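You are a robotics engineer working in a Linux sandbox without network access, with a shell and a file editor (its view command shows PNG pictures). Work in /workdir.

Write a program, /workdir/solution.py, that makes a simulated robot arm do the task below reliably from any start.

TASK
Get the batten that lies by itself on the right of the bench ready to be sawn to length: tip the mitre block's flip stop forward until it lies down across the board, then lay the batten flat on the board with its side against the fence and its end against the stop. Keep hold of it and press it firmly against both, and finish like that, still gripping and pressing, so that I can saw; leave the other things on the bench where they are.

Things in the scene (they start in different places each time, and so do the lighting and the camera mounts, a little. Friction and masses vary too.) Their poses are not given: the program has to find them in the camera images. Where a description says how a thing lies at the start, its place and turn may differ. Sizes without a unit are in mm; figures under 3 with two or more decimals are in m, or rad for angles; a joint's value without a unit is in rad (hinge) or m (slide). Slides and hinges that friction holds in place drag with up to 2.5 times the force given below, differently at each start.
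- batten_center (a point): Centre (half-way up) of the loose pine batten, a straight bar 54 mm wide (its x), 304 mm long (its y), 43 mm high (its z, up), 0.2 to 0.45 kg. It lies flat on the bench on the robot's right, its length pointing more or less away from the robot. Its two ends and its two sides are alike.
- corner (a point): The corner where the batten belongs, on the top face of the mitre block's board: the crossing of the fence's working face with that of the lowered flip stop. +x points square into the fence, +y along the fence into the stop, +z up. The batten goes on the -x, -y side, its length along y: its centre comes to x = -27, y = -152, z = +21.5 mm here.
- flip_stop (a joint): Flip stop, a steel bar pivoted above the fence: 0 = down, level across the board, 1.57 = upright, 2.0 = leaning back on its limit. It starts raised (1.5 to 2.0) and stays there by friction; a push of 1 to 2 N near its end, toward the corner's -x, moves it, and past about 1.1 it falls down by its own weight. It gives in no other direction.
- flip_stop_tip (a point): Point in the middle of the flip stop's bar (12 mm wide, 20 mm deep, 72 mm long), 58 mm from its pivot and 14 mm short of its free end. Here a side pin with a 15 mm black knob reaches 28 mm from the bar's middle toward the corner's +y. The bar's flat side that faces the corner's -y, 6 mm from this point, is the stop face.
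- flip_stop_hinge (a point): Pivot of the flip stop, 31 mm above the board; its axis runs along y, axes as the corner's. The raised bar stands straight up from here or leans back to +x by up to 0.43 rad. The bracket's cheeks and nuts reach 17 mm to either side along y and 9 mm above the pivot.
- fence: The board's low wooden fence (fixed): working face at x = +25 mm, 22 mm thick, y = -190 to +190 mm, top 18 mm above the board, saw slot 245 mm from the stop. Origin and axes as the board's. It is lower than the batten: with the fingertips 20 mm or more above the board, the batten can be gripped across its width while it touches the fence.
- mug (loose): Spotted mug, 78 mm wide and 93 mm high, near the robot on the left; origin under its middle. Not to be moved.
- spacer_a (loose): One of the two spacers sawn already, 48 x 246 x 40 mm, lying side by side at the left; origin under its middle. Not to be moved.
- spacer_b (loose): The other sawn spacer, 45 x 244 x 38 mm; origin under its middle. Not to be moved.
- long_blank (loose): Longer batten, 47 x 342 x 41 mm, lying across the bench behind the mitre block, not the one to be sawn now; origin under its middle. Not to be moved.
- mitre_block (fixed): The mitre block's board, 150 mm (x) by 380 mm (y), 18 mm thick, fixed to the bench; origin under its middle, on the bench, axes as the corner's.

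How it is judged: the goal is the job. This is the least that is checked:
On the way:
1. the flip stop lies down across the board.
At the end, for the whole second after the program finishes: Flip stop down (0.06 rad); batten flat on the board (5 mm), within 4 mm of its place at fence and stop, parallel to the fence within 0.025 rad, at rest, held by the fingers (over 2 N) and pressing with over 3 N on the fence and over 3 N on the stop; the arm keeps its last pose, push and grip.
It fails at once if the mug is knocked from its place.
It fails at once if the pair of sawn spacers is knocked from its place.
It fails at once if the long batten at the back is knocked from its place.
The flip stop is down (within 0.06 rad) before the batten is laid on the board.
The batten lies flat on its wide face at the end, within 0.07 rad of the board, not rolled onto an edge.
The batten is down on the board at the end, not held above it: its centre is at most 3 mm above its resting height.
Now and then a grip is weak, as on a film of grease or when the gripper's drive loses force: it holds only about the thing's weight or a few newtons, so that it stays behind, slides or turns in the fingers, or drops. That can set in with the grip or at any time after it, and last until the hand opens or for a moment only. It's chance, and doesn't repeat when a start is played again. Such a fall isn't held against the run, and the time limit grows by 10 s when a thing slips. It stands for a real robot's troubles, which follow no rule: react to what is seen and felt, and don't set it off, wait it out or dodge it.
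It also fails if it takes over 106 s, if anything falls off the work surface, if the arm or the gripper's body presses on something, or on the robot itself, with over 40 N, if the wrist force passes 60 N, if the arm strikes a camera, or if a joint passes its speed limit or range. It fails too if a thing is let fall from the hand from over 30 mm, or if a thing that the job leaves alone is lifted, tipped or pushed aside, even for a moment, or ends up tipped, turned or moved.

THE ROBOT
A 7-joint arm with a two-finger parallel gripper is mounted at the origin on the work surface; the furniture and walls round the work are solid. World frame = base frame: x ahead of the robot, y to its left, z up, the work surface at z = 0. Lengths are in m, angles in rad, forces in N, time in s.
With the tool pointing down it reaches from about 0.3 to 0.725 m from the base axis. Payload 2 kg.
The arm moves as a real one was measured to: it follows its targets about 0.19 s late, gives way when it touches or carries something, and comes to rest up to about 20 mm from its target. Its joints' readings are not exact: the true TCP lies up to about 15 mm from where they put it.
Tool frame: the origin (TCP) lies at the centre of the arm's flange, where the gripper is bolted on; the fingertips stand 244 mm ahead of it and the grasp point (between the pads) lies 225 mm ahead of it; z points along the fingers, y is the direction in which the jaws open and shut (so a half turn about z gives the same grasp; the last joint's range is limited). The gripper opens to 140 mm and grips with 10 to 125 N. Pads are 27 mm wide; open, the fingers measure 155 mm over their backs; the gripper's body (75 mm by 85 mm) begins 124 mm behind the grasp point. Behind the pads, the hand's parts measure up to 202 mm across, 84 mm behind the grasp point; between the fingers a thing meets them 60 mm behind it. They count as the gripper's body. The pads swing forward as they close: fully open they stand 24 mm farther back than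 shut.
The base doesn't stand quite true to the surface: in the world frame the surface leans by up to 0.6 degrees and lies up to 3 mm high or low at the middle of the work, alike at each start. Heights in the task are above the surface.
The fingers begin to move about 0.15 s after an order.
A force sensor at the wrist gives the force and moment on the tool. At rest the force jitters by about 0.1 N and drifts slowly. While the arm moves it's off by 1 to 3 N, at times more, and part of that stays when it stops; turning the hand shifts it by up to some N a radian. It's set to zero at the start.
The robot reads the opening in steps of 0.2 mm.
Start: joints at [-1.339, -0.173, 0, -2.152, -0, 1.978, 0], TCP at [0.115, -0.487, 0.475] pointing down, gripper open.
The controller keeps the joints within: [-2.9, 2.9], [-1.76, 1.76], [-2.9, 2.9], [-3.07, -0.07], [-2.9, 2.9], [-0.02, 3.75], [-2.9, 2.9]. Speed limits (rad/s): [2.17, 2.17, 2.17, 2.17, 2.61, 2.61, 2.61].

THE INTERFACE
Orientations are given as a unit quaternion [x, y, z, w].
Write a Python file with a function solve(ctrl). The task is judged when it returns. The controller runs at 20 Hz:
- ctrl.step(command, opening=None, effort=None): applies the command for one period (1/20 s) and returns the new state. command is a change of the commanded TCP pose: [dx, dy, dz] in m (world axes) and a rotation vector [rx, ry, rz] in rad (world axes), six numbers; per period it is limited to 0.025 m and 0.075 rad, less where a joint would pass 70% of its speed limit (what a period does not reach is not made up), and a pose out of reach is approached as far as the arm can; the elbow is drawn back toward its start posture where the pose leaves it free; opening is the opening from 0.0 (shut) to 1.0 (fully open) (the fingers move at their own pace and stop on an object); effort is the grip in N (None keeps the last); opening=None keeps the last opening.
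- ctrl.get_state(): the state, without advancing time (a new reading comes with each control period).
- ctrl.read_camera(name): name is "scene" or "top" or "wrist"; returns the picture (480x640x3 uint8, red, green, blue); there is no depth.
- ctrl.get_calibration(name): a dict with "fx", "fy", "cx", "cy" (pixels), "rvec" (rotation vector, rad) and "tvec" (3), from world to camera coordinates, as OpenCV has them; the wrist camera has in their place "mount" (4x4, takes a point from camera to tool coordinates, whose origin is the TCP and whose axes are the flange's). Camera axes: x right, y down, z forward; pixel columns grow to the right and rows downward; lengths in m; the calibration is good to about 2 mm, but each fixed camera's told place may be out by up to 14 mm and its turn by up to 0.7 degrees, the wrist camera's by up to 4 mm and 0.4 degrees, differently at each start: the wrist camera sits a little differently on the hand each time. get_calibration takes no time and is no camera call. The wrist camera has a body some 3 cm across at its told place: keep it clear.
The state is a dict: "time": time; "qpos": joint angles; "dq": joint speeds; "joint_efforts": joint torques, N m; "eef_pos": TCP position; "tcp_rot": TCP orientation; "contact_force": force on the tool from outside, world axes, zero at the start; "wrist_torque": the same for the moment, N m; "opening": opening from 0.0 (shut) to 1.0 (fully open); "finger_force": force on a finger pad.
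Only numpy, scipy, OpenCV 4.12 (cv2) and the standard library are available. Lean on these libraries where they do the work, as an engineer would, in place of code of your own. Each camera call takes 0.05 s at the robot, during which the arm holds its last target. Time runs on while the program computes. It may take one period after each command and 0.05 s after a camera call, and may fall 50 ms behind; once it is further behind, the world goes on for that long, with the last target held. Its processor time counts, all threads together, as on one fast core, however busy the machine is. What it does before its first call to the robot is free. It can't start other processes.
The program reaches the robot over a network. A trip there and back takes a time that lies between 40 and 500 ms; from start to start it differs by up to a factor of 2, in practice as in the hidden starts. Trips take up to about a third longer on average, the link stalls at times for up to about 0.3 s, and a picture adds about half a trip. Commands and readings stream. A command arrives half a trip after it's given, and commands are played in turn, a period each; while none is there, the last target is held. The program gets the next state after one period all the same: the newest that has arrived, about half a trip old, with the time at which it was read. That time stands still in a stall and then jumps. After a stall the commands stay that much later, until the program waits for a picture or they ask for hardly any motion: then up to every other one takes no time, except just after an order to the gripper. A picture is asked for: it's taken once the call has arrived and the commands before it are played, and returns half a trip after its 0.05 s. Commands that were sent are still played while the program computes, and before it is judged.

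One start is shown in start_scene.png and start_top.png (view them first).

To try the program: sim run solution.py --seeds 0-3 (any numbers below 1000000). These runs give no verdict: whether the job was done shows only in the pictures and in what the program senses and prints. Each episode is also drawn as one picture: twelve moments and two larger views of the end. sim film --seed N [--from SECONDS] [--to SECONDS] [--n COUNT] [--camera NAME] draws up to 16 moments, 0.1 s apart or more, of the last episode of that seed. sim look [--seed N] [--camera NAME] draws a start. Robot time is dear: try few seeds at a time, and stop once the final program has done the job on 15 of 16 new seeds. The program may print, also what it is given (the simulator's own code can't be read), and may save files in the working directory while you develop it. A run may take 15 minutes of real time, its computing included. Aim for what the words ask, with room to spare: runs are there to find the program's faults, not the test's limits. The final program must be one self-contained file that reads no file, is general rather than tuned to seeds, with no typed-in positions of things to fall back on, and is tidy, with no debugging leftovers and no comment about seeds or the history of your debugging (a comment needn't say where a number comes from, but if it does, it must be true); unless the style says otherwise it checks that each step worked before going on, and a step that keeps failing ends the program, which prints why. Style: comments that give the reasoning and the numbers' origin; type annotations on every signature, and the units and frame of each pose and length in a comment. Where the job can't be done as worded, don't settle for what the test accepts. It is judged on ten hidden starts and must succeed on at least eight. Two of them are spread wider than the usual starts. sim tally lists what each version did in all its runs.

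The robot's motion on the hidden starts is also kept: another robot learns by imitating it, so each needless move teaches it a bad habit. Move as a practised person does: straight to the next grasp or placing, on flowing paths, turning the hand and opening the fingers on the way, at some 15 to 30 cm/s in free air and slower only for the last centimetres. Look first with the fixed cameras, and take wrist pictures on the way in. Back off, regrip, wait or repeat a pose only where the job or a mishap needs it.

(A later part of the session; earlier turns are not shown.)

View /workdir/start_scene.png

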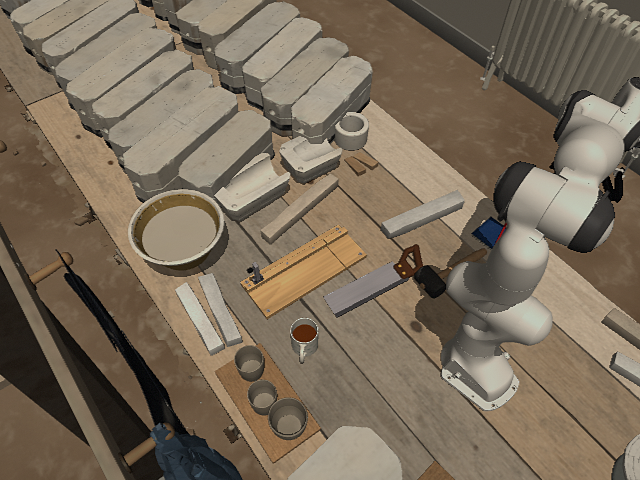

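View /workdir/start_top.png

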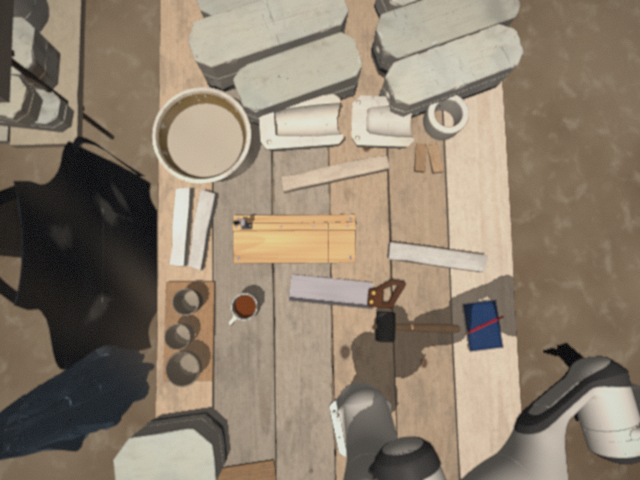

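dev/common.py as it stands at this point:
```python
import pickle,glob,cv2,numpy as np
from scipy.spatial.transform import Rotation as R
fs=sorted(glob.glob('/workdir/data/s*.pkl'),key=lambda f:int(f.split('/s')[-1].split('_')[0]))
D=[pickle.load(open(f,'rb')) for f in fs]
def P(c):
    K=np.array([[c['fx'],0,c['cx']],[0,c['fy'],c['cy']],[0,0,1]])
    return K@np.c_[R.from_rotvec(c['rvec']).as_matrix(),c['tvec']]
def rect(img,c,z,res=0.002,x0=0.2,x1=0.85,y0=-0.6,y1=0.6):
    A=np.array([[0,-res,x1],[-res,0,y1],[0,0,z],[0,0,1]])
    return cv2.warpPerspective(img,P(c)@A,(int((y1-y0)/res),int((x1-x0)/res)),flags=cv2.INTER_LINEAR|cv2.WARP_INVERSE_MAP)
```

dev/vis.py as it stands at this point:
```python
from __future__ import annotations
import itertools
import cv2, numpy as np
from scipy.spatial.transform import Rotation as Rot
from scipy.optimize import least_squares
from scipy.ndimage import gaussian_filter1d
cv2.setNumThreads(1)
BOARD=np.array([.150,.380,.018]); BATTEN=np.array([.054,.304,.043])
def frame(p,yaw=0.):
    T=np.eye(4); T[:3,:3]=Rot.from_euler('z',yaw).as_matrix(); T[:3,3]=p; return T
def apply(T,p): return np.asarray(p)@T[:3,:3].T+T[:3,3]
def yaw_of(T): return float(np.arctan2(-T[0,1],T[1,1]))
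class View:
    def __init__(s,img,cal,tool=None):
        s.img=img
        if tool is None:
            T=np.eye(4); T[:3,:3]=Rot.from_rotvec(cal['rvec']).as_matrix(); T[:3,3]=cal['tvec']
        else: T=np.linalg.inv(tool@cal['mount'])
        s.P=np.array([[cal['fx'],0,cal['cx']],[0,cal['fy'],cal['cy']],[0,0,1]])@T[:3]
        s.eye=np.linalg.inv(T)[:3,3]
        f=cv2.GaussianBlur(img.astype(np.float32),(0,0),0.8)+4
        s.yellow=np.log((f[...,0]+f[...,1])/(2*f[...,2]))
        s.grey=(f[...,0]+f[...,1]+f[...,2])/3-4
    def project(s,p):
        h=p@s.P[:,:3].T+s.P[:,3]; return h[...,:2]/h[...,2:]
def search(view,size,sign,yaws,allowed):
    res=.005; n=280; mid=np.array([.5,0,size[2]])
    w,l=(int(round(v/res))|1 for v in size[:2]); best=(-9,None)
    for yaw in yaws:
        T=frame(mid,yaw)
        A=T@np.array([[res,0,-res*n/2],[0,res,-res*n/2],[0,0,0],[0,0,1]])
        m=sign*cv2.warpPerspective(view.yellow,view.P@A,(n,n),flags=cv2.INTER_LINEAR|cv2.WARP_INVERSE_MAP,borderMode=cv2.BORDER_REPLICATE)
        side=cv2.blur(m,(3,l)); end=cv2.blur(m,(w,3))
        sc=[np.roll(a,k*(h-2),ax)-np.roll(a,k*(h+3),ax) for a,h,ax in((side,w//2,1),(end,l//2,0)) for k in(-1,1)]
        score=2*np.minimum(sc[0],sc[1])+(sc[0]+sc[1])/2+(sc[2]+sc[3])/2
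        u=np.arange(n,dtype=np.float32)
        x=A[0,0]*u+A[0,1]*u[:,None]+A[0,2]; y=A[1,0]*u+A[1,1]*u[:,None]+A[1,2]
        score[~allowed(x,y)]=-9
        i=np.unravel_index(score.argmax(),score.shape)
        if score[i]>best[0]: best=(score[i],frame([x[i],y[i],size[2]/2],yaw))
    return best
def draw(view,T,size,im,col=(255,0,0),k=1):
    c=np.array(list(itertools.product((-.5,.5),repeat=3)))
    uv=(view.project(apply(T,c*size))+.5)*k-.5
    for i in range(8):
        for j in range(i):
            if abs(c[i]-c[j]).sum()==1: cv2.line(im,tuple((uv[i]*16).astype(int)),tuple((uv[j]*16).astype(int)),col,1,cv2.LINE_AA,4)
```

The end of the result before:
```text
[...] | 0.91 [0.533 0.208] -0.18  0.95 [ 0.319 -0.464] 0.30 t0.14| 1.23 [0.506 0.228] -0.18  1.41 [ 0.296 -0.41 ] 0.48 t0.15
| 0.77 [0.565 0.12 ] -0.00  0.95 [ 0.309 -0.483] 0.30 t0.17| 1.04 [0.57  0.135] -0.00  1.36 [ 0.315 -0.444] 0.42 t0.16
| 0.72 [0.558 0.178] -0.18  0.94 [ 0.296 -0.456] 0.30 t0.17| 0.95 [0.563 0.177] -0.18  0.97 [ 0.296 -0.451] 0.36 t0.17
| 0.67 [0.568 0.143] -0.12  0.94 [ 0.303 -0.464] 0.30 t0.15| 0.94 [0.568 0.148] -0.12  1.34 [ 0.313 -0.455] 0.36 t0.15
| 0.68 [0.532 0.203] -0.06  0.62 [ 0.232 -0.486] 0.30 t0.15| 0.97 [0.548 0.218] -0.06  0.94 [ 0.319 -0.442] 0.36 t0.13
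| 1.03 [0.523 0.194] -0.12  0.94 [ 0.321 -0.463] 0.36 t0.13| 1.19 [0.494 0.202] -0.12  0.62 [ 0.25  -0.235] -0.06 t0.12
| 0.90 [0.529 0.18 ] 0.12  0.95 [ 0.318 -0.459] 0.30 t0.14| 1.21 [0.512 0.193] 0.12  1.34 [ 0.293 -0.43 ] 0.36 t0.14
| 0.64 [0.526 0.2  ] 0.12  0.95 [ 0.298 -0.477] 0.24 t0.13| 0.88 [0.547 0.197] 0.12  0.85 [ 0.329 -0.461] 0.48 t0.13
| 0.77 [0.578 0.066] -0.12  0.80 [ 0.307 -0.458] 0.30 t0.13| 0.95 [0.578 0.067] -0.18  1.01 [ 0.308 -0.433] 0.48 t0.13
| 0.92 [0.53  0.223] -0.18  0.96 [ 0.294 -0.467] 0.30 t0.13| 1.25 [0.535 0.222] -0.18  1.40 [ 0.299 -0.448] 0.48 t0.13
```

```bash
cd /workdir; python3 - <<'E'
s=open('dev/vis.py').read()
a=s.index("        side=cv2.blur"); b=s.index("        u=np.arange")
s=s[:a]+'''        gx=np.clip((np.roll(m,2,1)-np.roll(m,-2,1))/cap,-1,1); gy=np.clip((np.roll(m,2,0)-np.roll(m,-2,0))/cap,-1,1)
        side=cv2.blur(gx,(3,l)); end=cv2.blur(gy,(w,3))
        a,b=np.roll(side,-(w//2+1),1),-np.roll(side,w//2+1,1)
        score=(np.minimum(a,b)+(a+b)/2+(np.roll(end,-(l//2+1),0)-np.roll(end,l//2+1,0))/2)/3
'''+s[b:]
s=s.replace("yaws,allowed)","yaws,allowed,cap)")
open('dev/vis.py','w').write(s)
E
cat > dev/t1.py <<'E'
import sys,time; sys.path.insert(0,'dev')
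from common import D
from vis import *
for d in D:
    o=''
    for n in('top','scene'):
        t=time.time();v=View(d[n],d['c'+n])
        s,T=search(v,BOARD,1,np.arange(-.6,.61,.06),lambda x,y:np.hypot(x,y)<.8,.3)
        s2,T2=search(v,BATTEN,-1,np.arange(-1.56,1.57,.08),lambda x,y:(np.hypot(x,y)<.8)&(y<0)&(x>.2),.12)
        o+='| %.2f %s %.2f  %.2f %s %.2f t%.2f'%(s,T[:2,3].round(3),yaw_of(T),s2,T2[:2,3].round(3),yaw_of(T2),time.time()-t)
    print(o)
E
python3 dev/t1.py
```

```text
| 0.65 [0.543 0.099] 0.18  0.79 [ 0.428 -0.292] -0.04 t0.13| 0.82 [0.554 0.096] 0.18  0.84 [ 0.428 -0.287] -0.04 t0.11
| 0.55 [0.585 0.132] -0.18  0.79 [ 0.479 -0.227] -0.36 t0.11| 0.66 [0.554 0.136] -0.24  0.75 [ 0.444 -0.213] -0.28 t0.11
| 0.67 [0.533 0.208] -0.18  0.81 [ 0.549 -0.196] 0.12 t0.12| 0.80 [0.506 0.228] -0.18  0.90 [ 0.514 -0.159] 0.12 t0.13
| 0.56 [0.565 0.12 ] -0.00  0.75 [ 0.525 -0.249] 0.04 t0.13| 0.77 [0.567 0.134] 0.06  0.79 [ 0.524 -0.224] 0.04 t0.13
| 0.47 [0.563 0.177] -0.18  0.68 [ 0.592 -0.214] -0.04 t0.13| 0.72 [0.563 0.177] -0.18  0.75 [ 0.593 -0.201] 0.04 t0.14
| 0.44 [0.568 0.143] -0.12  0.63 [ 0.492 -0.234] -0.76 t0.13| 0.74 [0.569 0.146] -0.06  0.58 [ 0.5   -0.231] -0.68 t0.13
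| 0.47 [0.532 0.203] -0.06  0.73 [ 0.457 -0.187] 0.04 t0.13| 0.76 [0.543 0.218] -0.06  0.82 [ 0.467 -0.166] 0.04 t0.14
| 0.68 [0.523 0.194] -0.12  0.81 [ 0.583 -0.187] 0.04 t0.13| 0.78 [0.494 0.202] -0.12  0.80 [ 0.545 -0.166] 0.12 t0.14
| 0.62 [0.534 0.18 ] 0.12  0.67 [ 0.612 -0.298] -0.28 t0.12| 0.79 [0.507 0.192] 0.12  0.66 [ 0.582 -0.277] -0.20 t0.12
| 0.46 [0.527 0.195] 0.12  0.66 [ 0.524 -0.26 ] -0.20 t0.12| 0.72 [0.547 0.192] 0.12  0.65 [ 0.539 -0.263] -0.20 t0.12
| 0.54 [0.578 0.066] -0.12  0.77 [ 0.562 -0.304] 0.20 t0.12| 0.74 [0.578 0.067] -0.18  0.85 [ 0.554 -0.29 ] 0.20 t0.12
| 0.69 [0.53  0.223] -0.18  0.81 [ 0.548 -0.186] 0.12 t0.16| 0.84 [0.53  0.223] -0.18  0.85 [ 0.541 -0.175] 0.20 t0.16
```

```bash
cd /workdir; cat dev/vis.py > dev/ex1.py; cat >> dev/ex1.py <<'E'
import pickle,os
DOWN=np.array([[0,-1,0],[-1,0,0],[0,0,-1.]])
def solve(ctrl):
    log=[];pics=[]
    s=ctrl.get_state()
    cal={n:ctrl.get_calibration(n) for n in('top','scene','wrist')}
    im=ctrl.read_camera('top'); v=View(im,cal['top'])
    _,B=search(v,BOARD,1,np.arange(-.6,.61,.06),lambda x,y:np.hypot(x,y)<.8,.3)
    _,W=search(v,BATTEN,-1,np.arange(-1.56,1.57,.08),lambda x,y:(np.hypot(x,y)<.8)&(y<0)&(x>.2),.12)
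    cp=s['eef_pos'].copy(); cr=Rot.from_quat(s['tcp_rot'])
    def step(p,r,op=None):
        nonlocal cp,cr
        s=ctrl.step(np.r_[p-cp,(r*cr.inv()).as_rotvec()],op); cp,cr=p,r
        log.append(dict(s,cp=p,cr=r.as_quat()))
    def move(p,yaw,T,op=None):
        r=Rot.from_euler('z',yaw)*Rot.from_matrix(DOWN); p0,r0=cp,cr; n=int(T*20)
        for i in range(1,n+1):
            u=i/n;u=u*u*(3-2*u)
            step(p0+(p-p0)*u,Rot.from_rotvec((r*r0.inv()).as_rotvec()*u)*r0,op)
    def hold(n):
        for i in range(n): step(cp,cr)
    def pic():
        a=ctrl.get_state(); im=ctrl.read_camera('wrist'); b=ctrl.get_state(); pics.append((im,a,b,len(log)))
    def at(T,x,y,z): p=apply(T,[x,y,0]);p[2]=z;return p
    move(at(W,0,.03,.47),yaw_of(W),2.0);pic();hold(15);pic()
    move(at(W,0,0,.36),yaw_of(W),1.0);hold(15);pic()
    move(at(B,0,.06,.47),yaw_of(B),2.2);pic();hold(15);pic()
    move(at(B,.09,.14,.42),yaw_of(B),1.0,0.);hold(15);pic()
    for k in range(40): step(cp+[-.0005,0,0],cr)
    hold(10)
    for k in range(40): step(cp+[0,0,.0005],cr)
    hold(10);pic()
    pickle.dump(dict(log=log,pics=pics,cal=cal,B=B,W=W,top=im),open('/workdir/data/e%d.pkl'%os.getpid(),'wb'))
E
sim run dev/ex1.py --seeds 4-5; ls data; python3 -c "import matplotlib; print(matplotlib.__version__)"
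```

```text
seed 4: ran (17.83 s, 0.08 s of it while the program computed)
  peaks (forces smoothed over 0.04 s; joint_speed as a share of its limit): {'wrist_N': 1.72, 'joint_speed': 0.4}
seed 5: ran (17.78 s, 0.1 s of it while the program computed)
  peaks (forces smoothed over 0.04 s; joint_speed as a share of its limit): {'wrist_N': 1.49, 'joint_speed': 0.55}
seed 4 drawn, picture: /workdir/pics/film_14_4.png
seed 5 drawn, picture: /workdir/pics/film_14_5.png
2 run
e1144.pkl
e1145.pkl
s0_871.pkl
s10_988.pkl
s11_991.pkl
s1_872.pkl
s2_923.pkl
s3_927.pkl
s4_926.pkl
s5_928.pkl
s6_956.pkl
s7_959.pkl
s8_970.pkl
s9_962.pkl
Traceback (most recent call last):
  File "<string>", line 1, in <module>
    import matplotlib; print(matplotlib.__version__)
    ^^^^^^^^^^^^^^^^^
ModuleNotFoundError: No module named 'matplotlib'
```

```bash
cd /workdir; python3 - <<'E'
import pickle,numpy as np,cv2
from scipy.spatial.transform import Rotation as R
np.set_printoptions(precision=1,suppress=True,linewidth=200)
ims=[]
for f in('e1144','e1145'):
    d=pickle.load(open(f'data/{f}.pkl','rb'))
    for im,a,b,n in d['pics']: print(n,a['time'],b['time'],(b['eef_pos']-a['eef_pos'])*1e3,(b['eef_pos']-d['log'][n-1]['cp'])*1e3)
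    ims.append([p[0] for p in d['pics']])
    if f=='e1144':
      for i,l in enumerate(d['log']):
        if i%3==0: print(i,'%.2f'%l['time'],l['cp']*1e3,(l['eef_pos']-l['cp'])*1e3,(R.from_quat(l['tcp_rot'])*R.from_quat(l['cr']).inv()).as_rotvec()*1e3,l['contact_force'],l['wrist_torque']*10,'%.2f'%l['opening'])
cv2.imwrite('pics/a.png',np.vstack([np.hstack([ims[0][k],ims[1][k]]) for k in(1,2,4,5)])[:,:,::-1])
E
```

View /workdir/pics/a.png

```text
40 2.2833 2.5833 [33.  17.8 -2.5] [-10.    2.8  -3.7]
55 3.3333 3.6 [-0.   0.   0.2] [-5.7  1.4 -3.6]
90 5.35 5.6583 [-0.  -0.1 -0.2] [ 0.4  0.1 -2.4]
134 7.8583 8.125 [ 7.3 27.   5.2] [-8.  -2.5 -4.6]
149 8.875 9.1417 [ 0.3  0.1 -0.2] [-3.4 -2.  -5.1]
184 10.8833 11.1583 [ 0.1  0.2 -0.3] [-2.3 -2.5 -4.6]
284 16.1583 16.4167 [-0.1  0.   0.1] [ 4.   1.  -9.2]
0 0.33 [ 115.7 -486.3  473.3] [-0.7 -0.5  0. ] [-0.  -0.   1.8] [-0.  -0.1  0.1] [-0.   0.1 -0. ] 1.00
3 0.48 [ 126.1 -479.2  473.2] [-11.1  -7.7   0.1] [ 0.1 -0.  27.8] [-0.1 -0.2 -0. ] [-0.  0.  0.] 1.00
6 0.62 [ 147.2 -464.5  473. ] [-32.2 -22.3   0.2] [ 0.3 -0.1 80.5] [-0.1 -0.2  0.3] [-0.1  0.3 -0. ] 1.00
9 0.78 [ 177.  -443.9  472.8] [-57.2 -41.2  -0.8] [  3.1   1.3 143.7] [-1.3 -0.6  0.1] [-0.9  1.5 -0.1] 1.00
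12 0.93 [ 213.6 -418.6  472.5] [-74.  -58.6  -3.3] [  9.3   3.6 192.1] [-1.4 -0.7  0.3] [-1.3  1.  -0.1] 1.00
15 1.08 [ 254.9 -390.1  472.1] [-83.  -69.7  -4.2] [ 13.1   4.1 230.6] [-1.  -0.3  0.2] [-1.  -0.2 -0.1] 1.00
18 1.23 [ 298.8 -359.7  471.8] [-91.9 -77.1  -3.3] [ 12.7   4.3 264.9] [-1.5 -0.5  0.7] [-1.   0.1 -0.2] 1.00
21 1.38 [ 343.4 -328.8  471.4] [-93.2 -76.9  -2. ] [ 10.8   4.7 274.6] [ 0.4 -1.1  0.2] [-0.6 -0.2 -0.1] 1.00
24 1.53 [ 386.7 -298.9  471. ] [-92.8 -74.   -1.4] [  8.7   7.  277.1] [ 1.4 -1.3  0.5] [-1.4 -1.5 -0.2] 1.00
27 1.68 [ 426.6 -271.3  470.7] [-91.1 -65.7  -3. ] [  7.6  13.6 266.8] [ 1.3  0.3 -0.3] [-0.1 -1.9 -0.2] 1.00
30 1.83 [ 461.1 -247.4  470.4] [-87.8 -53.5  -2.4] [ -2.9  19.5 244.2] [ 0.9  0.  -0.1] [ 0.4 -1.3 -0.1] 1.00
33 1.98 [ 488.3 -228.6  470.2] [-78.3 -40.5  -0.6] [ -7.9  15.2 208.7] [ 1.  -0.2  0.8] [ 0.5 -1.9 -0.2] 1.00
36 2.13 [ 506.1 -216.3  470.1] [-62.6 -27.4  -0.1] [ -2.8   6.3 161.5] [1.5 0.5 0.4] [ 0.8 -2.3 -0.3] 1.00
39 2.28 [ 512.5 -211.9  470. ] [-43.  -15.   -1.1] [ -0.1   3.4 111.6] [1.3 0.1 0. ] [ 0.5 -2.5 -0.2] 1.00
42 2.73 [ 512.5 -211.9  470. ] [-5.3  4.1 -4.6] [ 6.9 -2.4 22.6] [ 1.4 -0.3  0. ] [-0.  -2.1 -0.2] 1.00
45 2.88 [ 512.5 -211.9  470. ] [-5.4  2.  -4.4] [ 7.5 -3.4 18.5] [ 1.  -0.6 -0.1] [-0.2 -1.6 -0.1] 1.00
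48 3.02 [ 512.5 -211.9  470. ] [-5.8  0.9 -4. ] [ 7.6 -4.3 16.5] [ 1.3 -0.4  0.1] [-0.3 -1.8  0. ] 1.00
51 3.17 [ 512.5 -211.9  470. ] [-5.7  1.  -3.9] [ 7.9 -4.7 16.9] [ 1.3 -0.5  0.1] [-0.2 -1.8 -0.2] 1.00
54 3.33 [ 512.5 -211.9  470. ] [-5.6  1.4 -3.8] [ 8.1 -5.  17.6] [ 1.1 -0.4  0. ] [-0.2 -1.7 -0.1] 1.00
57 3.68 [ 511.2 -213.2  463.3] [-4.4  2.7  3. ] [ 8.4 -5.4 17.9] [ 1.1 -0.5 -0.1] [-0.3 -1.7 -0.1] 1.00
60 3.89 [ 508.  -216.6  446.2] [-1.1  6.1 20. ] [ 8.6 -5.2 18. ] [ 1.1 -0.4 -0.1] [-0.3 -1.6 -0.2] 1.00
63 4.05 [ 503.7 -221.1  423.2] [ 3.2  9.9 41.8] [ 9.6 -3.2 17.5] [ 1.5 -0.5  0.8] [-0.2 -2.  -0.2] 1.00
66 4.20 [ 499.1 -226.   398.7] [ 7.6 11.8 59.1] [13.8  3.8 14.6] [ 1.1 -0.4  1.4] [-0.3 -1.9 -0.2] 1.00
69 4.35 [ 495.  -230.2  377.2] [ 9.8 10.9 61.8] [15.4  6.4  8.2] [1.8 0.  1.5] [-0.3 -2.1 -0.1] 1.00
72 4.48 [ 492.4 -233.   363.1] [ 9.3  8.9 52.9] [16.6  9.2  1.9] [1.2 0.2 0.1] [-0.3 -2.3  0. ] 1.00
75 4.65 [ 491.8 -233.6  360. ] [ 5.3  4.2 27.7] [17.7 12.3 -5.2] [ 1.7  0.1 -0.6] [-0.3 -2.1 -0. ] 1.00
78 4.80 [ 491.8 -233.6  360. ] [1.7 0.9 8.4] [ 18.4  14.4 -10. ] [ 0.9 -0.5 -1.3] [-0.8 -2.1 -0.1] 1.00
81 4.95 [ 491.8 -233.6  360. ] [-0.1 -0.6 -1.2] [ 19.3  16.  -12.7] [ 0.8 -0.1 -0.6] [-0.6 -2.1 -0.1] 1.00
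84 5.10 [ 491.8 -233.6  360. ] [ 0.  -0.4 -2.1] [ 18.1  15.2 -12.4] [1.3 0.2 0.2] [-0.3 -2.4 -0.1] 1.00
87 5.25 [ 491.8 -233.6  360. ] [ 0.4  0.1 -2.2] [ 17.   14.8 -11.3] [ 1.2 -0.1  0.5] [-0.3 -2.5 -0. ] 1.00
90 5.71 [ 491.9 -233.   360.2] [ 0.3 -0.6 -2.5] [ 14.7  15.8 -12.4] [ 1.5 -0.7  0.5] [-0.5 -2.5 -0.2] 1.00
93 5.86 [ 493.7 -223.5  362.6] [ -1.4 -10.   -5. ] [ 14.4  16.  -26.2] [ 1.5 -0.7  0.4] [-0.5 -2.5 -0.1] 1.00
96 6.01 [ 497.4 -204.   367.5] [ -4.8 -28.8  -9.9] [ 14.   16.3 -53.4] [ 1.3 -1.   0.1] [-1.  -2.2 -0.1] 1.00
99 6.16 [ 502.7 -176.3  374.5] [ -7.4 -50.8 -16.9] [ 13.5  16.8 -82.5] [ 1.  -1.2  0.1] [-1.3 -1.8 -0.2] 1.00
102 6.31 [ 509.2 -141.9  383.1] [ -7.8 -71.  -23.8] [  11.2   14.5 -104.5] [ 0.6 -1.1 -0.7] [-1.3 -2.  -0.1] 1.00
105 6.46 [ 516.7 -102.6  393.1] [ -7.5 -86.3 -28.2] [   5.7    6.8 -116. ] [ 1.6 -1.4 -0.7] [-1.1 -2.  -0.1] 1.00
108 6.61 [524.8 -59.9 403.8] [ -7.9 -95.5 -30.7] [   0.4    0.8 -117.4] [ 1.2 -0.7 -1.1] [-0.8 -1.6 -0.2] 1.00
111 6.76 [533.3 -15.6 415. ] [ -9.4 -99.8 -31.6] [  -3.8   -1.1 -120.8] [ 0.9 -2.   0.1] [-0.4 -2.2 -0.2] 1.00
114 6.91 [541.7  28.8 426.2] [ -13.1 -100.   -33. ] [  -6.5   -3.3 -122.9] [ 1.3 -0.1 -0.7] [ 0.1 -1.8 -0.2] 1.00
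117 7.06 [549.8  71.4 436.9] [-16.8 -97.2 -33.4] [  -9.2   -5.1 -120.8] [ 0.5 -0.1  0.5] [ 0.4 -1.4 -0.2] 1.00
120 7.21 [557.3 110.8 446.9] [-19.3 -91.8 -30.8] [  -9.    -9.  -114.7] [0.4 0.2 0.1] [ 0.4 -1.7 -0.2] 1.00
123 7.36 [563.9 145.2 455.5] [-22.5 -83.2 -24.9] [  -6.5  -14.5 -103.9] [0.8 0.3 0.6] [ 0.6 -1.2 -0.1] 1.00
126 7.51 [569.1 172.9 462.5] [-23.4 -71.  -19.4] [  1.8 -16.5 -87.7] [0.9 0.3 0.3] [ 0.7 -0.9 -0.1] 1.00
129 7.66 [572.8 192.3 467.4] [-21.4 -55.6 -15.3] [  7.7 -15.1 -64.9] [0.4 0.3 0.2] [ 0.6 -1.  -0.2] 1.00
132 7.81 [574.7 201.8 469.8] [-17.1 -36.8 -11.3] [  9.3 -13.1 -35.9] [ 0.6  0.5 -0. ] [ 0.7 -1.  -0.1] 1.00
135 8.22 [574.8 202.5 470. ] [-6.4 -0.4 -4.4] [13.8 -6.8 17.8] [0.7 0.2 0. ] [ 0.6 -1.2 -0.2] 1.00
138 8.38 [574.8 202.5 470. ] [-4.8 -1.5 -4.6] [13.8 -5.3 15.6] [ 0.8 -0.5 -0.3] [-0.1 -1.4 -0.3] 1.00
141 8.52 [574.8 202.5 470. ] [-4.1 -2.6 -4.6] [12.6 -5.3 13.2] [ 0.7 -0.   0.1] [ 0.1 -1.4 -0.2] 1.00
144 8.67 [574.8 202.5 470. ] [-3.8 -2.6 -4.6] [10.3 -6.1 12.5] [1.  0.  0.2] [ 0.2 -1.3 -0.1] 1.00
147 8.82 [574.8 202.5 470. ] [-3.8 -2.2 -4.8] [ 7.8 -6.8 12.6] [ 0.5 -0.   0.2] [ 0.3 -1.2 -0.1] 1.00
150 9.24 [577.6 204.4 468.6] [-6.2 -3.8 -3.8] [ 2.2 -8.4 11.6] [0.7 0.2 0.5] [ 0.5 -1.3 -0.1] 1.00
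153 9.39 [590.2 213.2 462.2] [-18.8 -12.5   2.7] [ 1.8 -8.6 11.6] [0.7 0.  0.5] [ 0.6 -1.3 -0.1] 1.00
156 9.53 [609.6 226.7 452.4] [-37.3 -25.3  12.5] [ 1.9 -9.7 12.1] [ 0.1 -0.8  0.1] [-0.3 -0.9 -0.2] 0.84
159 9.69 [631.6 242.  441.3] [-52.2 -34.6  21.1] [  7.3 -10.3  16.8] [ 0.3 -0.7  0.7] [-0.4 -0.4 -0.2] 0.56
162 9.84 [652.3 256.3 430.8] [-57.9 -37.4  24. ] [ 12.2 -10.8  19.3] [-0.4 -0.8  0.7] [-0.4 -0.6 -0.2] 0.29
165 9.99 [667.7 267.  423. ] [-52.8 -33.4  20.1] [13.6 -8.8 20.7] [ 0.5 -0.3  0.2] [ 0.1 -1.  -0.1] 0.02
168 10.14 [673.7 271.2 420. ] [-37.3 -23.   10.6] [14.5 -4.8 21.5] [1.2 0.3 0.1] [ 0.3 -1.6 -0.1] 0.00
171 10.29 [673.7 271.2 420. ] [-19.2 -11.2  -0.2] [15.3 -0.6 21.6] [ 0.7  0.  -0.7] [ 0.5 -2.1 -0.3] 0.00
174 10.44 [673.7 271.2 420. ] [-8.  -4.5 -6.8] [14.9  1.6 21.5] [ 0.7  0.9 -0.2] [ 0.9 -2.  -0. ] 0.00
177 10.59 [673.7 271.2 420. ] [-3.7 -2.7 -7.8] [11.4  0.5 20.4] [ 0.7 -0.  -0.4] [ 0.2 -1.6 -0.2] 0.00
180 10.73 [673.7 271.2 420. ] [-2.8 -2.7 -5.7] [ 7.2 -2.4 19.1] [ 0.9 -0.1  0.5] [ 0.1 -1.5 -0.3] 0.00
183 10.88 [673.7 271.2 420. ] [-2.4 -2.7 -4.3] [ 2.9 -5.2 18.4] [ 0.3 -0.3  0.6] [ 0.4 -1.3 -0.1] 0.00
186 11.31 [672.2 271.2 420. ] [-0.9 -2.3 -4.7] [-6.9 -8.6 17.6] [ 0.7 -0.1  0. ] [ 0.6 -1.2 -0.2] 0.00
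189 11.46 [670.7 271.2 420. ] [ 0.6 -2.3 -4.7] [-7.6 -8.9 17.5] [ 0.6 -0.  -0. ] [ 0.6 -1.2 -0.2] 0.00
192 11.61 [669.2 271.2 420. ] [ 2.1 -2.3 -4.9] [-9.1 -9.2 16.8] [1.  0.1 0.1] [ 0.6 -1.3 -0.2] 0.00
195 11.75 [667.7 271.2 420. ] [ 3.4 -1.6 -5.1] [-9.3 -8.8 16.1] [ 0.2 -0.2 -0.1] [ 0.6 -1.  -0.1] 0.00
198 11.91 [666.2 271.2 420. ] [ 4.6 -0.9 -5.3] [-9.3 -8.4 15.3] [ 0.4 -0.3 -0.1] [ 0.6 -1.  -0.1] 0.00
201 12.05 [664.7 271.2 420. ] [ 5.9 -0.3 -5.4] [-9.3 -8.1 14.5] [0.6 0.1 0.2] [ 0.7 -1.1 -0.1] 0.00
204 12.20 [663.2 271.2 420. ] [ 7.2  0.2 -5.6] [-9.2 -7.7 13.6] [ 0.8 -0.1  0.1] [ 0.7 -1.2 -0.1] 0.00
207 12.36 [661.7 271.2 420. ] [ 8.4  0.8 -5.7] [-9.2 -7.4 12.9] [ 0.4 -0.1 -0.1] [ 0.6 -1.  -0.1] 0.00
210 12.51 [660.2 271.2 420. ] [ 9.7  1.4 -5.9] [-9.2 -7.  12.4] [ 0.4 -0.1 -0. ] [ 0.5 -1.3 -0.1] 0.00
213 12.66 [658.7 271.2 420. ] [10.7  2.  -6.6] [-9.6 -5.6 12. ] [ 0.6 -0.4  0.3] [ 0.5 -1.3 -0.2] 0.00
216 12.81 [657.2 271.2 420. ] [11.3  2.3 -7.2] [-10.6  -3.5  11.6] [ 0.4 -0.   0.4] [ 0.7 -1.2 -0.1] 0.00
219 12.96 [655.7 271.2 420. ] [11.4  2.4 -7.1] [-11.6  -1.5  11.4] [ 0.8 -0.4  0. ] [ 0.7 -1.6 -0.2] 0.00
222 13.11 [654.2 271.2 420. ] [11.3  2.3 -6.8] [-12.6   0.3  11.2] [ 0.5 -0.1 -0.3] [ 0.6 -1.3 -0.2] 0.00
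225 13.25 [653.7 271.2 420. ] [10.2  2.3 -6.5] [-13.6   2.3  11. ] [ 0.7 -0.2 -0.2] [ 0.5 -1.4 -0.3] 0.00
228 13.40 [653.7 271.2 420. ] [ 8.5  2.2 -6.4] [-14.7   4.5  11. ] [ 0.7 -0.1 -0.2] [ 0.6 -1.5 -0.2] 0.00
231 13.56 [653.7 271.2 420. ] [ 7.2  2.1 -6.2] [-15.7   6.1  10.7] [ 0.6 -0.1 -0.1] [ 0.6 -1.3 -0.2] 0.00
234 13.71 [653.7 271.2 420.5] [ 6.7  2.  -6.6] [-16.2   6.6   9.9] [ 0.7 -0.1 -0.3] [ 0.7 -1.4 -0.2] 0.00
237 13.86 [653.7 271.2 422. ] [ 6.6  1.9 -8.2] [-16.4   6.9   9.1] [ 0.8 -0.2 -0.5] [ 0.7 -1.6 -0.3] 0.00
240 14.00 [653.7 271.2 423.5] [ 6.6  1.9 -9.7] [-16.6   6.9   8.4] [ 0.9 -0.2  0. ] [ 0.7 -1.7 -0.3] 0.00
243 14.16 [653.7 271.2 425. ] [  6.5   1.8 -10.3] [-16.3   5.7   7.7] [ 0.6 -0.1 -0.2] [ 0.7 -1.5 -0.2] 0.00
246 14.31 [653.7 271.2 426.5] [  6.4   1.8 -10.3] [-15.6   3.8   7.2] [ 1.  -0.1 -0.2] [ 0.7 -1.5 -0.2] 0.00
249 14.46 [653.7 271.2 428. ] [  6.2   1.8 -10.4] [-14.9   1.9   6.6] [ 0.6 -0.1 -0.2] [ 0.6 -1.3 -0.2] 0.00
252 14.61 [653.7 271.2 429.5] [  6.    1.7 -10.6] [-14.4   0.2   6.1] [ 0.6  0.2 -0.3] [ 0.7 -1.2 -0.1] 0.00
255 14.76 [653.7 271.2 431. ] [  5.9   1.7 -10.9] [-13.8  -1.4   5.6] [ 0.5 -0.3  0.2] [ 0.6 -1.2 -0.1] 0.00
258 14.91 [653.7 271.2 432.5] [  5.8   1.6 -11.1] [-13.3  -3.1   5.1] [0.4 0.1 0.2] [ 0.7 -1.2 -0.1] 0.00
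261 15.05 [653.7 271.2 434. ] [  5.6   1.6 -11.5] [-12.7  -4.6   4.7] [ 0.2 -0.   0.3] [ 0.7 -1.1 -0.1] 0.00
264 15.20 [653.7 271.2 435.5] [  5.5   1.5 -11.7] [-12.1  -6.3   4.3] [-0.1  0.   0. ] [ 0.7 -0.9 -0.1] 0.00
267 15.26 [653.7 271.2 437. ] [  5.4   1.5 -12.7] [-11.9  -6.9   4.2] [-0.  0.  0.] [ 0.8 -1.  -0. ] 0.00
270 15.51 [653.7 271.2 438.5] [  5.2   1.4 -12.2] [-11.   -9.6   3.6] [ 0.5 -0.1 -0.4] [ 0.7 -1.  -0.1] 0.00
273 15.66 [653.7 271.2 440. ] [  5.    1.4 -12.8] [-10.6 -10.7   3.4] [ 0.6 -0.1 -0.3] [ 0.6 -1.  -0.2] 0.00
276 15.81 [653.7 271.2 440. ] [  4.8   1.3 -12. ] [-10.5 -11.1   3.1] [ 0.5 -0.  -0.1] [ 0.7 -1.  -0.1] 0.00
279 15.96 [653.7 271.2 440. ] [  4.5   1.1 -10.8] [-10.6 -10.9   2.7] [ 0.3  0.1 -0.2] [ 0.7 -0.9 -0.1] 0.00
282 16.11 [653.7 271.2 440. ] [ 4.1  1.  -9.5] [-10.6 -11.    2.5] [ 0.3  0.1 -0.1] [ 0.7 -0.9 -0.1] 0.00
40 2.2667 2.5333 [38.  19.7 -3.3] [-9.8  4.  -5. ]
55 3.2833 3.5583 [ 0.6 -0.2 -0.4] [-2.8 -0.2 -5.7]
90 5.3 5.7083 [ 0.1 -0.1 -0.7] [ 1.  -0.  -4.6]
134 7.9083 8.1833 [ 0.3 27.4  4.9] [-7.1 -2.4 -4.1]
149 8.9333 9.1917 [ 0.2  0.1 -0.2] [-3.3 -2.5 -5. ]
184 10.9417 11.2083 [ 0.1  0.1 -0.1] [-2.1 -2.6 -4.2]
284 16.2083 16.4583 [-0.  0. -0.] [ 4.2  0.6 -9.3]
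```

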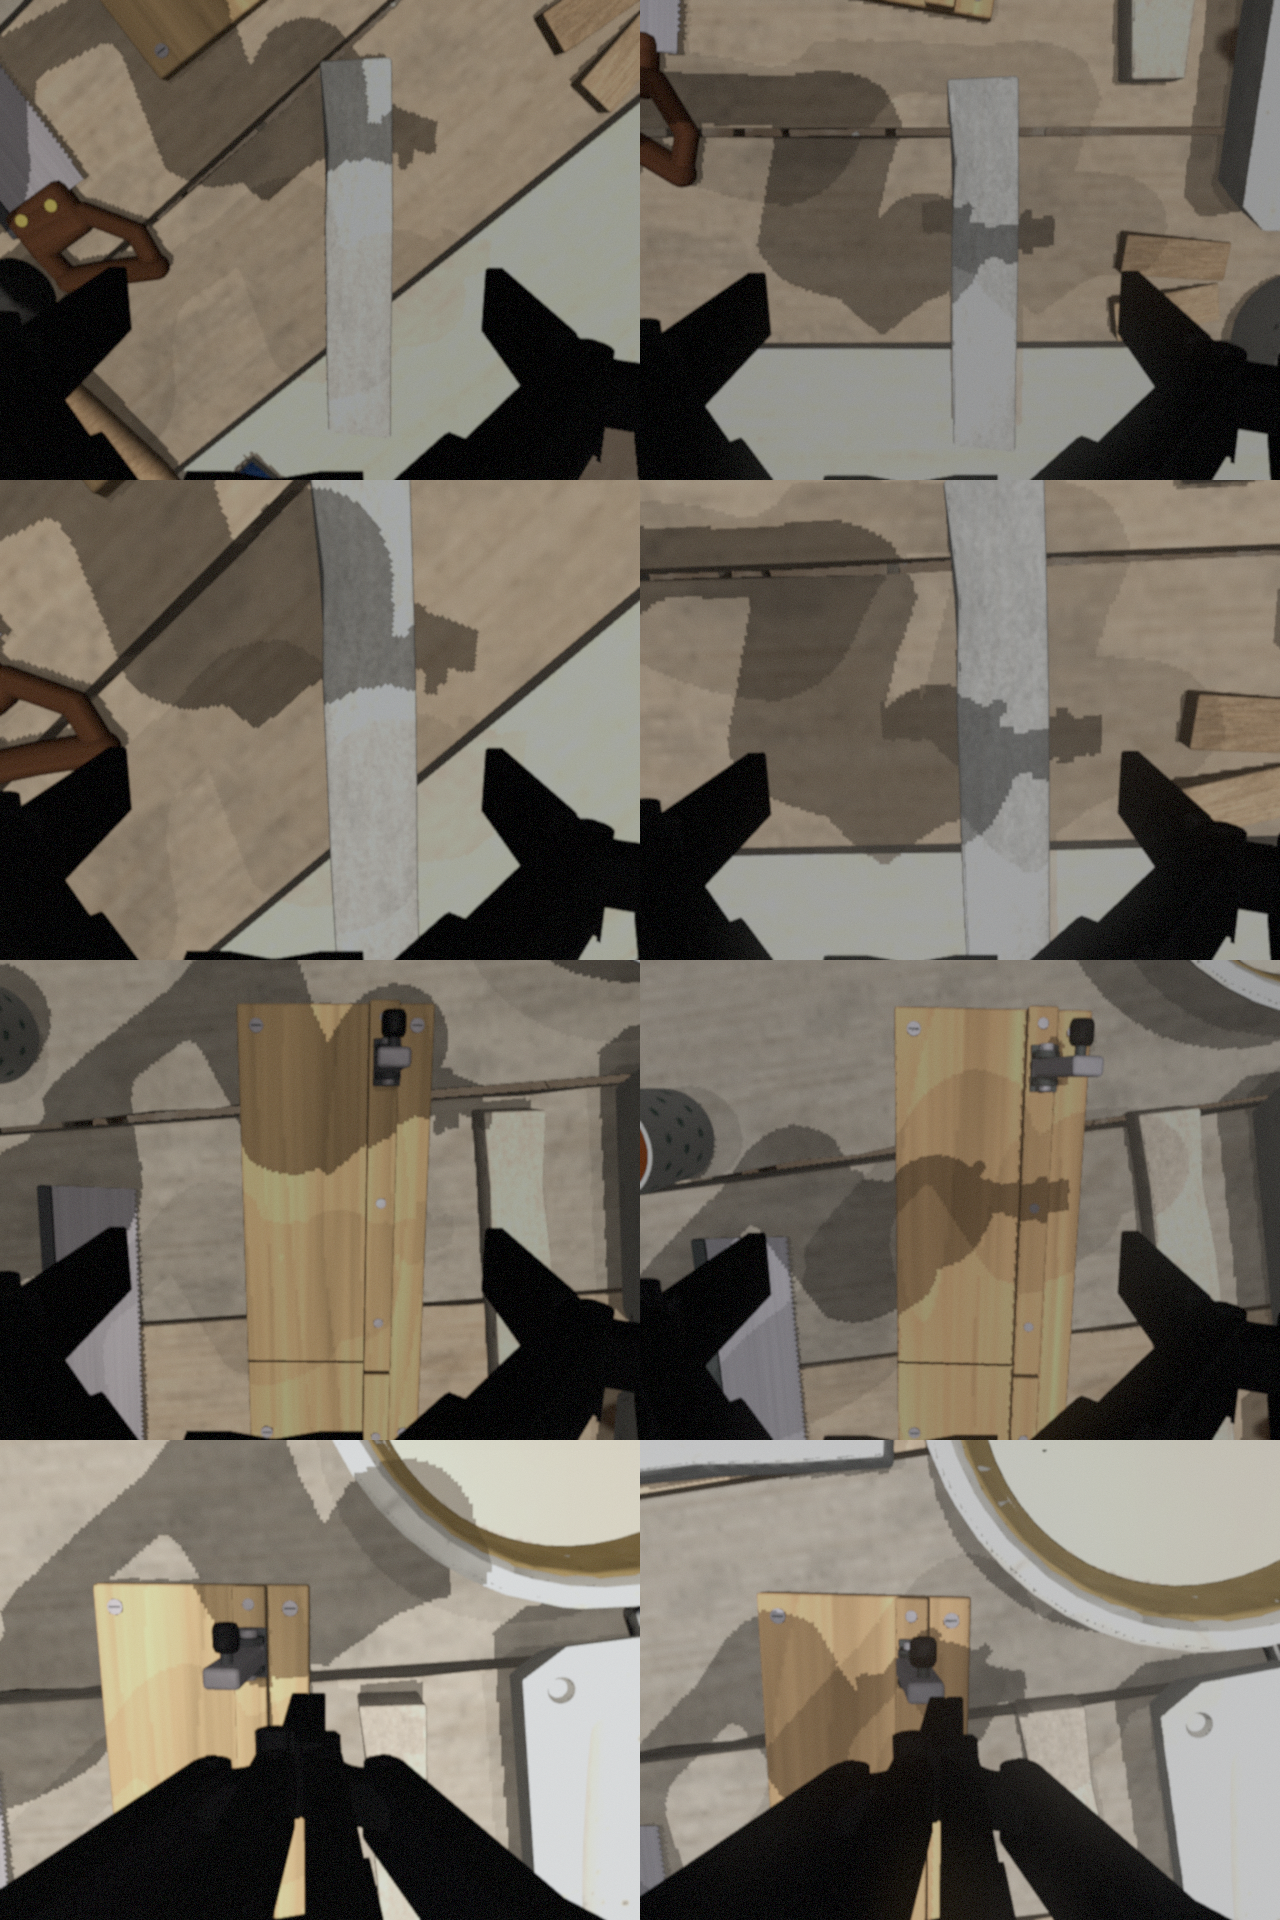

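```bash
cd /workdir; cat >> dev/vis.py <<'E'

def outline(size,T,eye):
    e=apply(np.linalg.inv(T),eye); pts=[];dirs=[]
    for a in (0,1):
        b=1-a
        for sb,sz in itertools.product((-1,1),repeat=2):
            if (sb*e[b]>size[b]/2)==(sz*e[2]>size[2]/2): continue
            n=40 if a==1 else 16
            p=np.zeros((n,3)); p[:,a]=np.linspace(-.5,.5,n)*(size[a]-.012); p[:,b]=sb*size[b]/2; p[:,2]=sz*size[2]/2
            pts.append(p); dirs.append(np.tile(np.eye(3)[a],(n,1)))
    return np.vstack(pts),np.vstack(dirs)
def refine(view,size,sign,T,reaches,zs,dbg=None):
    z0=T[2,3]
    for reach in reaches:
        p,d=outline(size,T,view.eye)
        uv=view.project(apply(T,p)); t=view.project(apply(T,p+d*.001))-uv
        n=np.c_[t[:,1],-t[:,0]]/np.linalg.norm(t,axis=1)[:,None]
        n*=np.sign(((uv-view.project(T[:3,3]))*n).sum(1))[:,None]
        k=np.arange(-reach-2,reach+2.1,.5)
        g=(uv[:,None]+n[:,None]*k[:,None]).astype(np.float32)
        prof=cv2.remap(view.yellow,g,None,cv2.INTER_LINEAR,borderMode=cv2.BORDER_REPLICATE)
        lit=cv2.remap(view.grey,g,None,cv2.INTER_LINEAR)>20
        from scipy.ndimage import minimum_filter1d
        drop=-sign*gaussian_filter1d(prof,2,axis=1,order=1,mode='nearest')*2*minimum_filter1d(lit,11,axis=1)
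        i=np.argmax((drop*np.exp(-.5*(k/(1.5*reach))**2))[:,1:-1],1)+1; r=np.arange(len(i))
        a,b,c=drop[r,i-1],drop[r,i],drop[r,i+1]
        off=k[i]+.5*np.clip((a-c)/np.minimum(2*(a-2*b+c),-1e-6),-1,1)
        ok=(b>.012)&(a>0)&(c>0)
        tgt=uv+n*off[:,None]
        def res(v):
            return np.r_[((view.project(apply(frame(v[:3],v[3]),p[ok]))-tgt[ok])*n[ok]).sum(1),(v[2]-z0)/zs]
        f=least_squares(res,np.r_[T[:3,3],yaw_of(T)],loss='soft_l1' if reach>4 else 'cauchy',f_scale=1.,x_scale=[1,1,1,6],max_nfev=12)
        T=frame(f.x[:3],f.x[3])
    if dbg is not None: dbg.update(p=p[ok],r=f.fun[:-1],tgt=tgt[ok])
    return T,float(np.sum(abs(f.fun[:-1])<2)/len(p))
E
cat > dev/t2.py <<'E'
import sys,time,pickle; sys.path.insert(0,'dev')
from common import D
from vis import *
np.set_printoptions(precision=1,suppress=True,linewidth=200)
def tool(s):
    T=np.eye(4);T[:3,:3]=Rot.from_quat(s['tcp_rot']).as_matrix();T[:3,3]=s['eef_pos'];return T
rows=[]
for f in('e1144','e1145'):
    d=pickle.load(open(f'data/{f}.pkl','rb')); row=[]
    print(d['W'][:3,3]*1e3,d['B'][:3,3]*1e3)
    for k,(im,a,b,n) in enumerate(d['pics']):
        v=View(im,d['cal']['wrist'],tool(b)); t=time.time(); dbg={}
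        size,sg,T=(BATTEN,-1,d['W']) if k<3 else (BOARD,1,d['B'])
        T,q=refine(v,size,sg,T,(30,12,5,3),.02,dbg)
        print(k,T[:3,3]*1e3,'%.4f %.2f t%.3f'%(yaw_of(T),q,time.time()-t))
        if k in(1,4):
            print(np.c_[dbg['p'][:,:2]*1e3,dbg['r']][::3].T)
            res=.0005
            def rc(z):
                A=T@np.array([[res,0,-.08],[0,-res,.2],[0,0,z],[0,0,1]])
                o=cv2.warpPerspective(im,v.P@A,(320,800),flags=cv2.INTER_CUBIC|cv2.WARP_INVERSE_MAP)
                if k==1: cv2.rectangle(o,(160-54,400-304),(160+54,400+304),(255,0,0),1)
                for y in range(0,800,100): cv2.line(o,(0,y),(15,y),(255,0,0),1)
                return o
            row+= [rc(.0215)] if k==1 else [rc(.009),rc(.009+.031)]
    rows.append(np.hstack(row))
cv2.imwrite('pics/a.png',np.hstack(rows)[:,:,::-1])
E
python3 dev/t2.py
```

View /workdir/pics/a.png

```text
[ 491.8 -233.6   21.5] [567.6 142.9   9. ]
0 [ 490.6 -225.4   20.8] -0.7631 0.06 t0.018
1 [ 496.  -256.6   99.5] -0.7189 0.35 t0.018
[[-12.6  -4.2   4.2  12.6  21.   27.   27.   27.   27.   27.   27.   27.   27.   27. ]
 [152.  152.  152.  152.  152.  -56.2 -11.2  11.2  33.7  56.2  78.6 101.1 123.5 146. ]
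 [  0.6   0.4   0.1  -0.7  -1.3   2.1   1.2  -0.8  -0.2  -0.6  -0.2  -0.6  -0.2   0.6]]
2 [ 558.2 -193.8   41.8] -0.7052 0.05 t0.018
3 [585.1 149.2  12.2] -0.0982 0.81 t0.014
4 [583.  139.5  10.9] -0.1105 0.80 t0.012
[[ -69.   -41.4  -13.8   13.8   41.4   69.   -75.   -75.   -75.   -75.   -75.   -75.   -75.   -75.   -75.   -75.   -75.   -75.   -75.    75.    75.    75.    75.    75.    75.    75.    75.    75.
    75.    75.    75. ]
 [ 190.   190.   190.   190.   190.   190.  -155.7 -127.4  -99.1  -70.8  -42.5  -14.2   14.2   42.5   70.8   99.1  127.4  155.7  184.  -136.8 -108.5  -80.2  -51.9  -23.6    4.7   33.    61.3   89.6
   117.9  146.3  174.6]
 [   0.3    0.3   -0.1    0.4   -3.6   -0.    -0.2    0.    -0.1   -0.1    0.     0.    -0.    -0.1   -0.1    0.5    0.1   -0.     0.1   -0.1   -0.5   -0.3   -0.8    0.1    0.2    0.     0.2    0.3
    -0.2    0.1   -0.1]]
5 [558.7 141.5 -40.7] -0.1117 0.36 t0.014
6 [561.9 143.4  -5. ] -0.2208 0.12 t0.017
[ 591.5 -213.8   21.5] [562.6 176.6   9. ]
0 [ 571.1 -230.7   12.9] -0.0420 0.12 t0.017
1 [ 616.4 -195.7    3. ] -0.0203 0.63 t0.015
[[ -21.   -12.6   -4.2    4.2  -27.   -27.   -27.   -27.   -27.   -27.   -27.   -27.   -27.   -27.   -27.    27.    27.    27.    27.    27.    27.    27.    27.    27.    27.    27.    27. ]
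 [ 152.   152.   152.   152.  -123.5 -101.1  -78.6  -56.2  -33.7  -11.2   11.2   33.7   56.2   78.6  101.1 -138.5 -116.1  -93.6  -71.1  -48.7  -26.2   -3.7   18.7   41.2   63.6   86.1  108.6]
 [  -3.7   -1.3    0.6    0.8   -0.2   -1.    -0.8   -0.1    0.2    0.8    1.9    2.8    2.3    0.2   -1.3    0.3    0.3   -0.2   -0.5   -0.4   -0.    -0.8   -0.2    0.3    0.6    1.2    1.8]]
2 [ 585.3 -210.1   21.5] -0.0192 0.02 t0.018
3 [586.8 175.3  11.2] -0.1880 0.78 t0.013
4 [587.7 165.2  10.6] -0.1858 0.77 t0.015
[[ -69.   -41.4  -13.8   13.8   41.4   69.   -75.   -75.   -75.   -75.   -75.   -75.   -75.   -75.   -75.   -75.   -75.   -75.   -75.    75.    75.    75.    75.    75.    75.    75.    75.    75.
    75.    75.    75. ]
 [ 190.   190.   190.   190.   190.   190.  -155.7 -127.4  -99.1  -70.8  -42.5  -14.2   14.2   42.5   70.8   99.1  127.4  155.7  184.  -155.7 -127.4  -99.1  -70.8  -42.5  -14.2   14.2   42.5   70.8
    99.1  127.4  184. ]
 [   0.1   -0.1    0.4   -0.1   -3.5   -0.3   -0.1   -0.2   -0.7   -0.    -0.3    0.1    0.3    0.2    0.1    0.3    0.    -0.     0.1   -3.8   -0.2   -0.2   -0.1   -0.     0.2    0.     0.2    0.3
    -0.3    0.2    0.3]]
5 [549.6 166.6 -83.1] -0.1861 0.43 t0.016
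6 [566.2 167.  -46.6] -0.1859 0.37 t0.015
```

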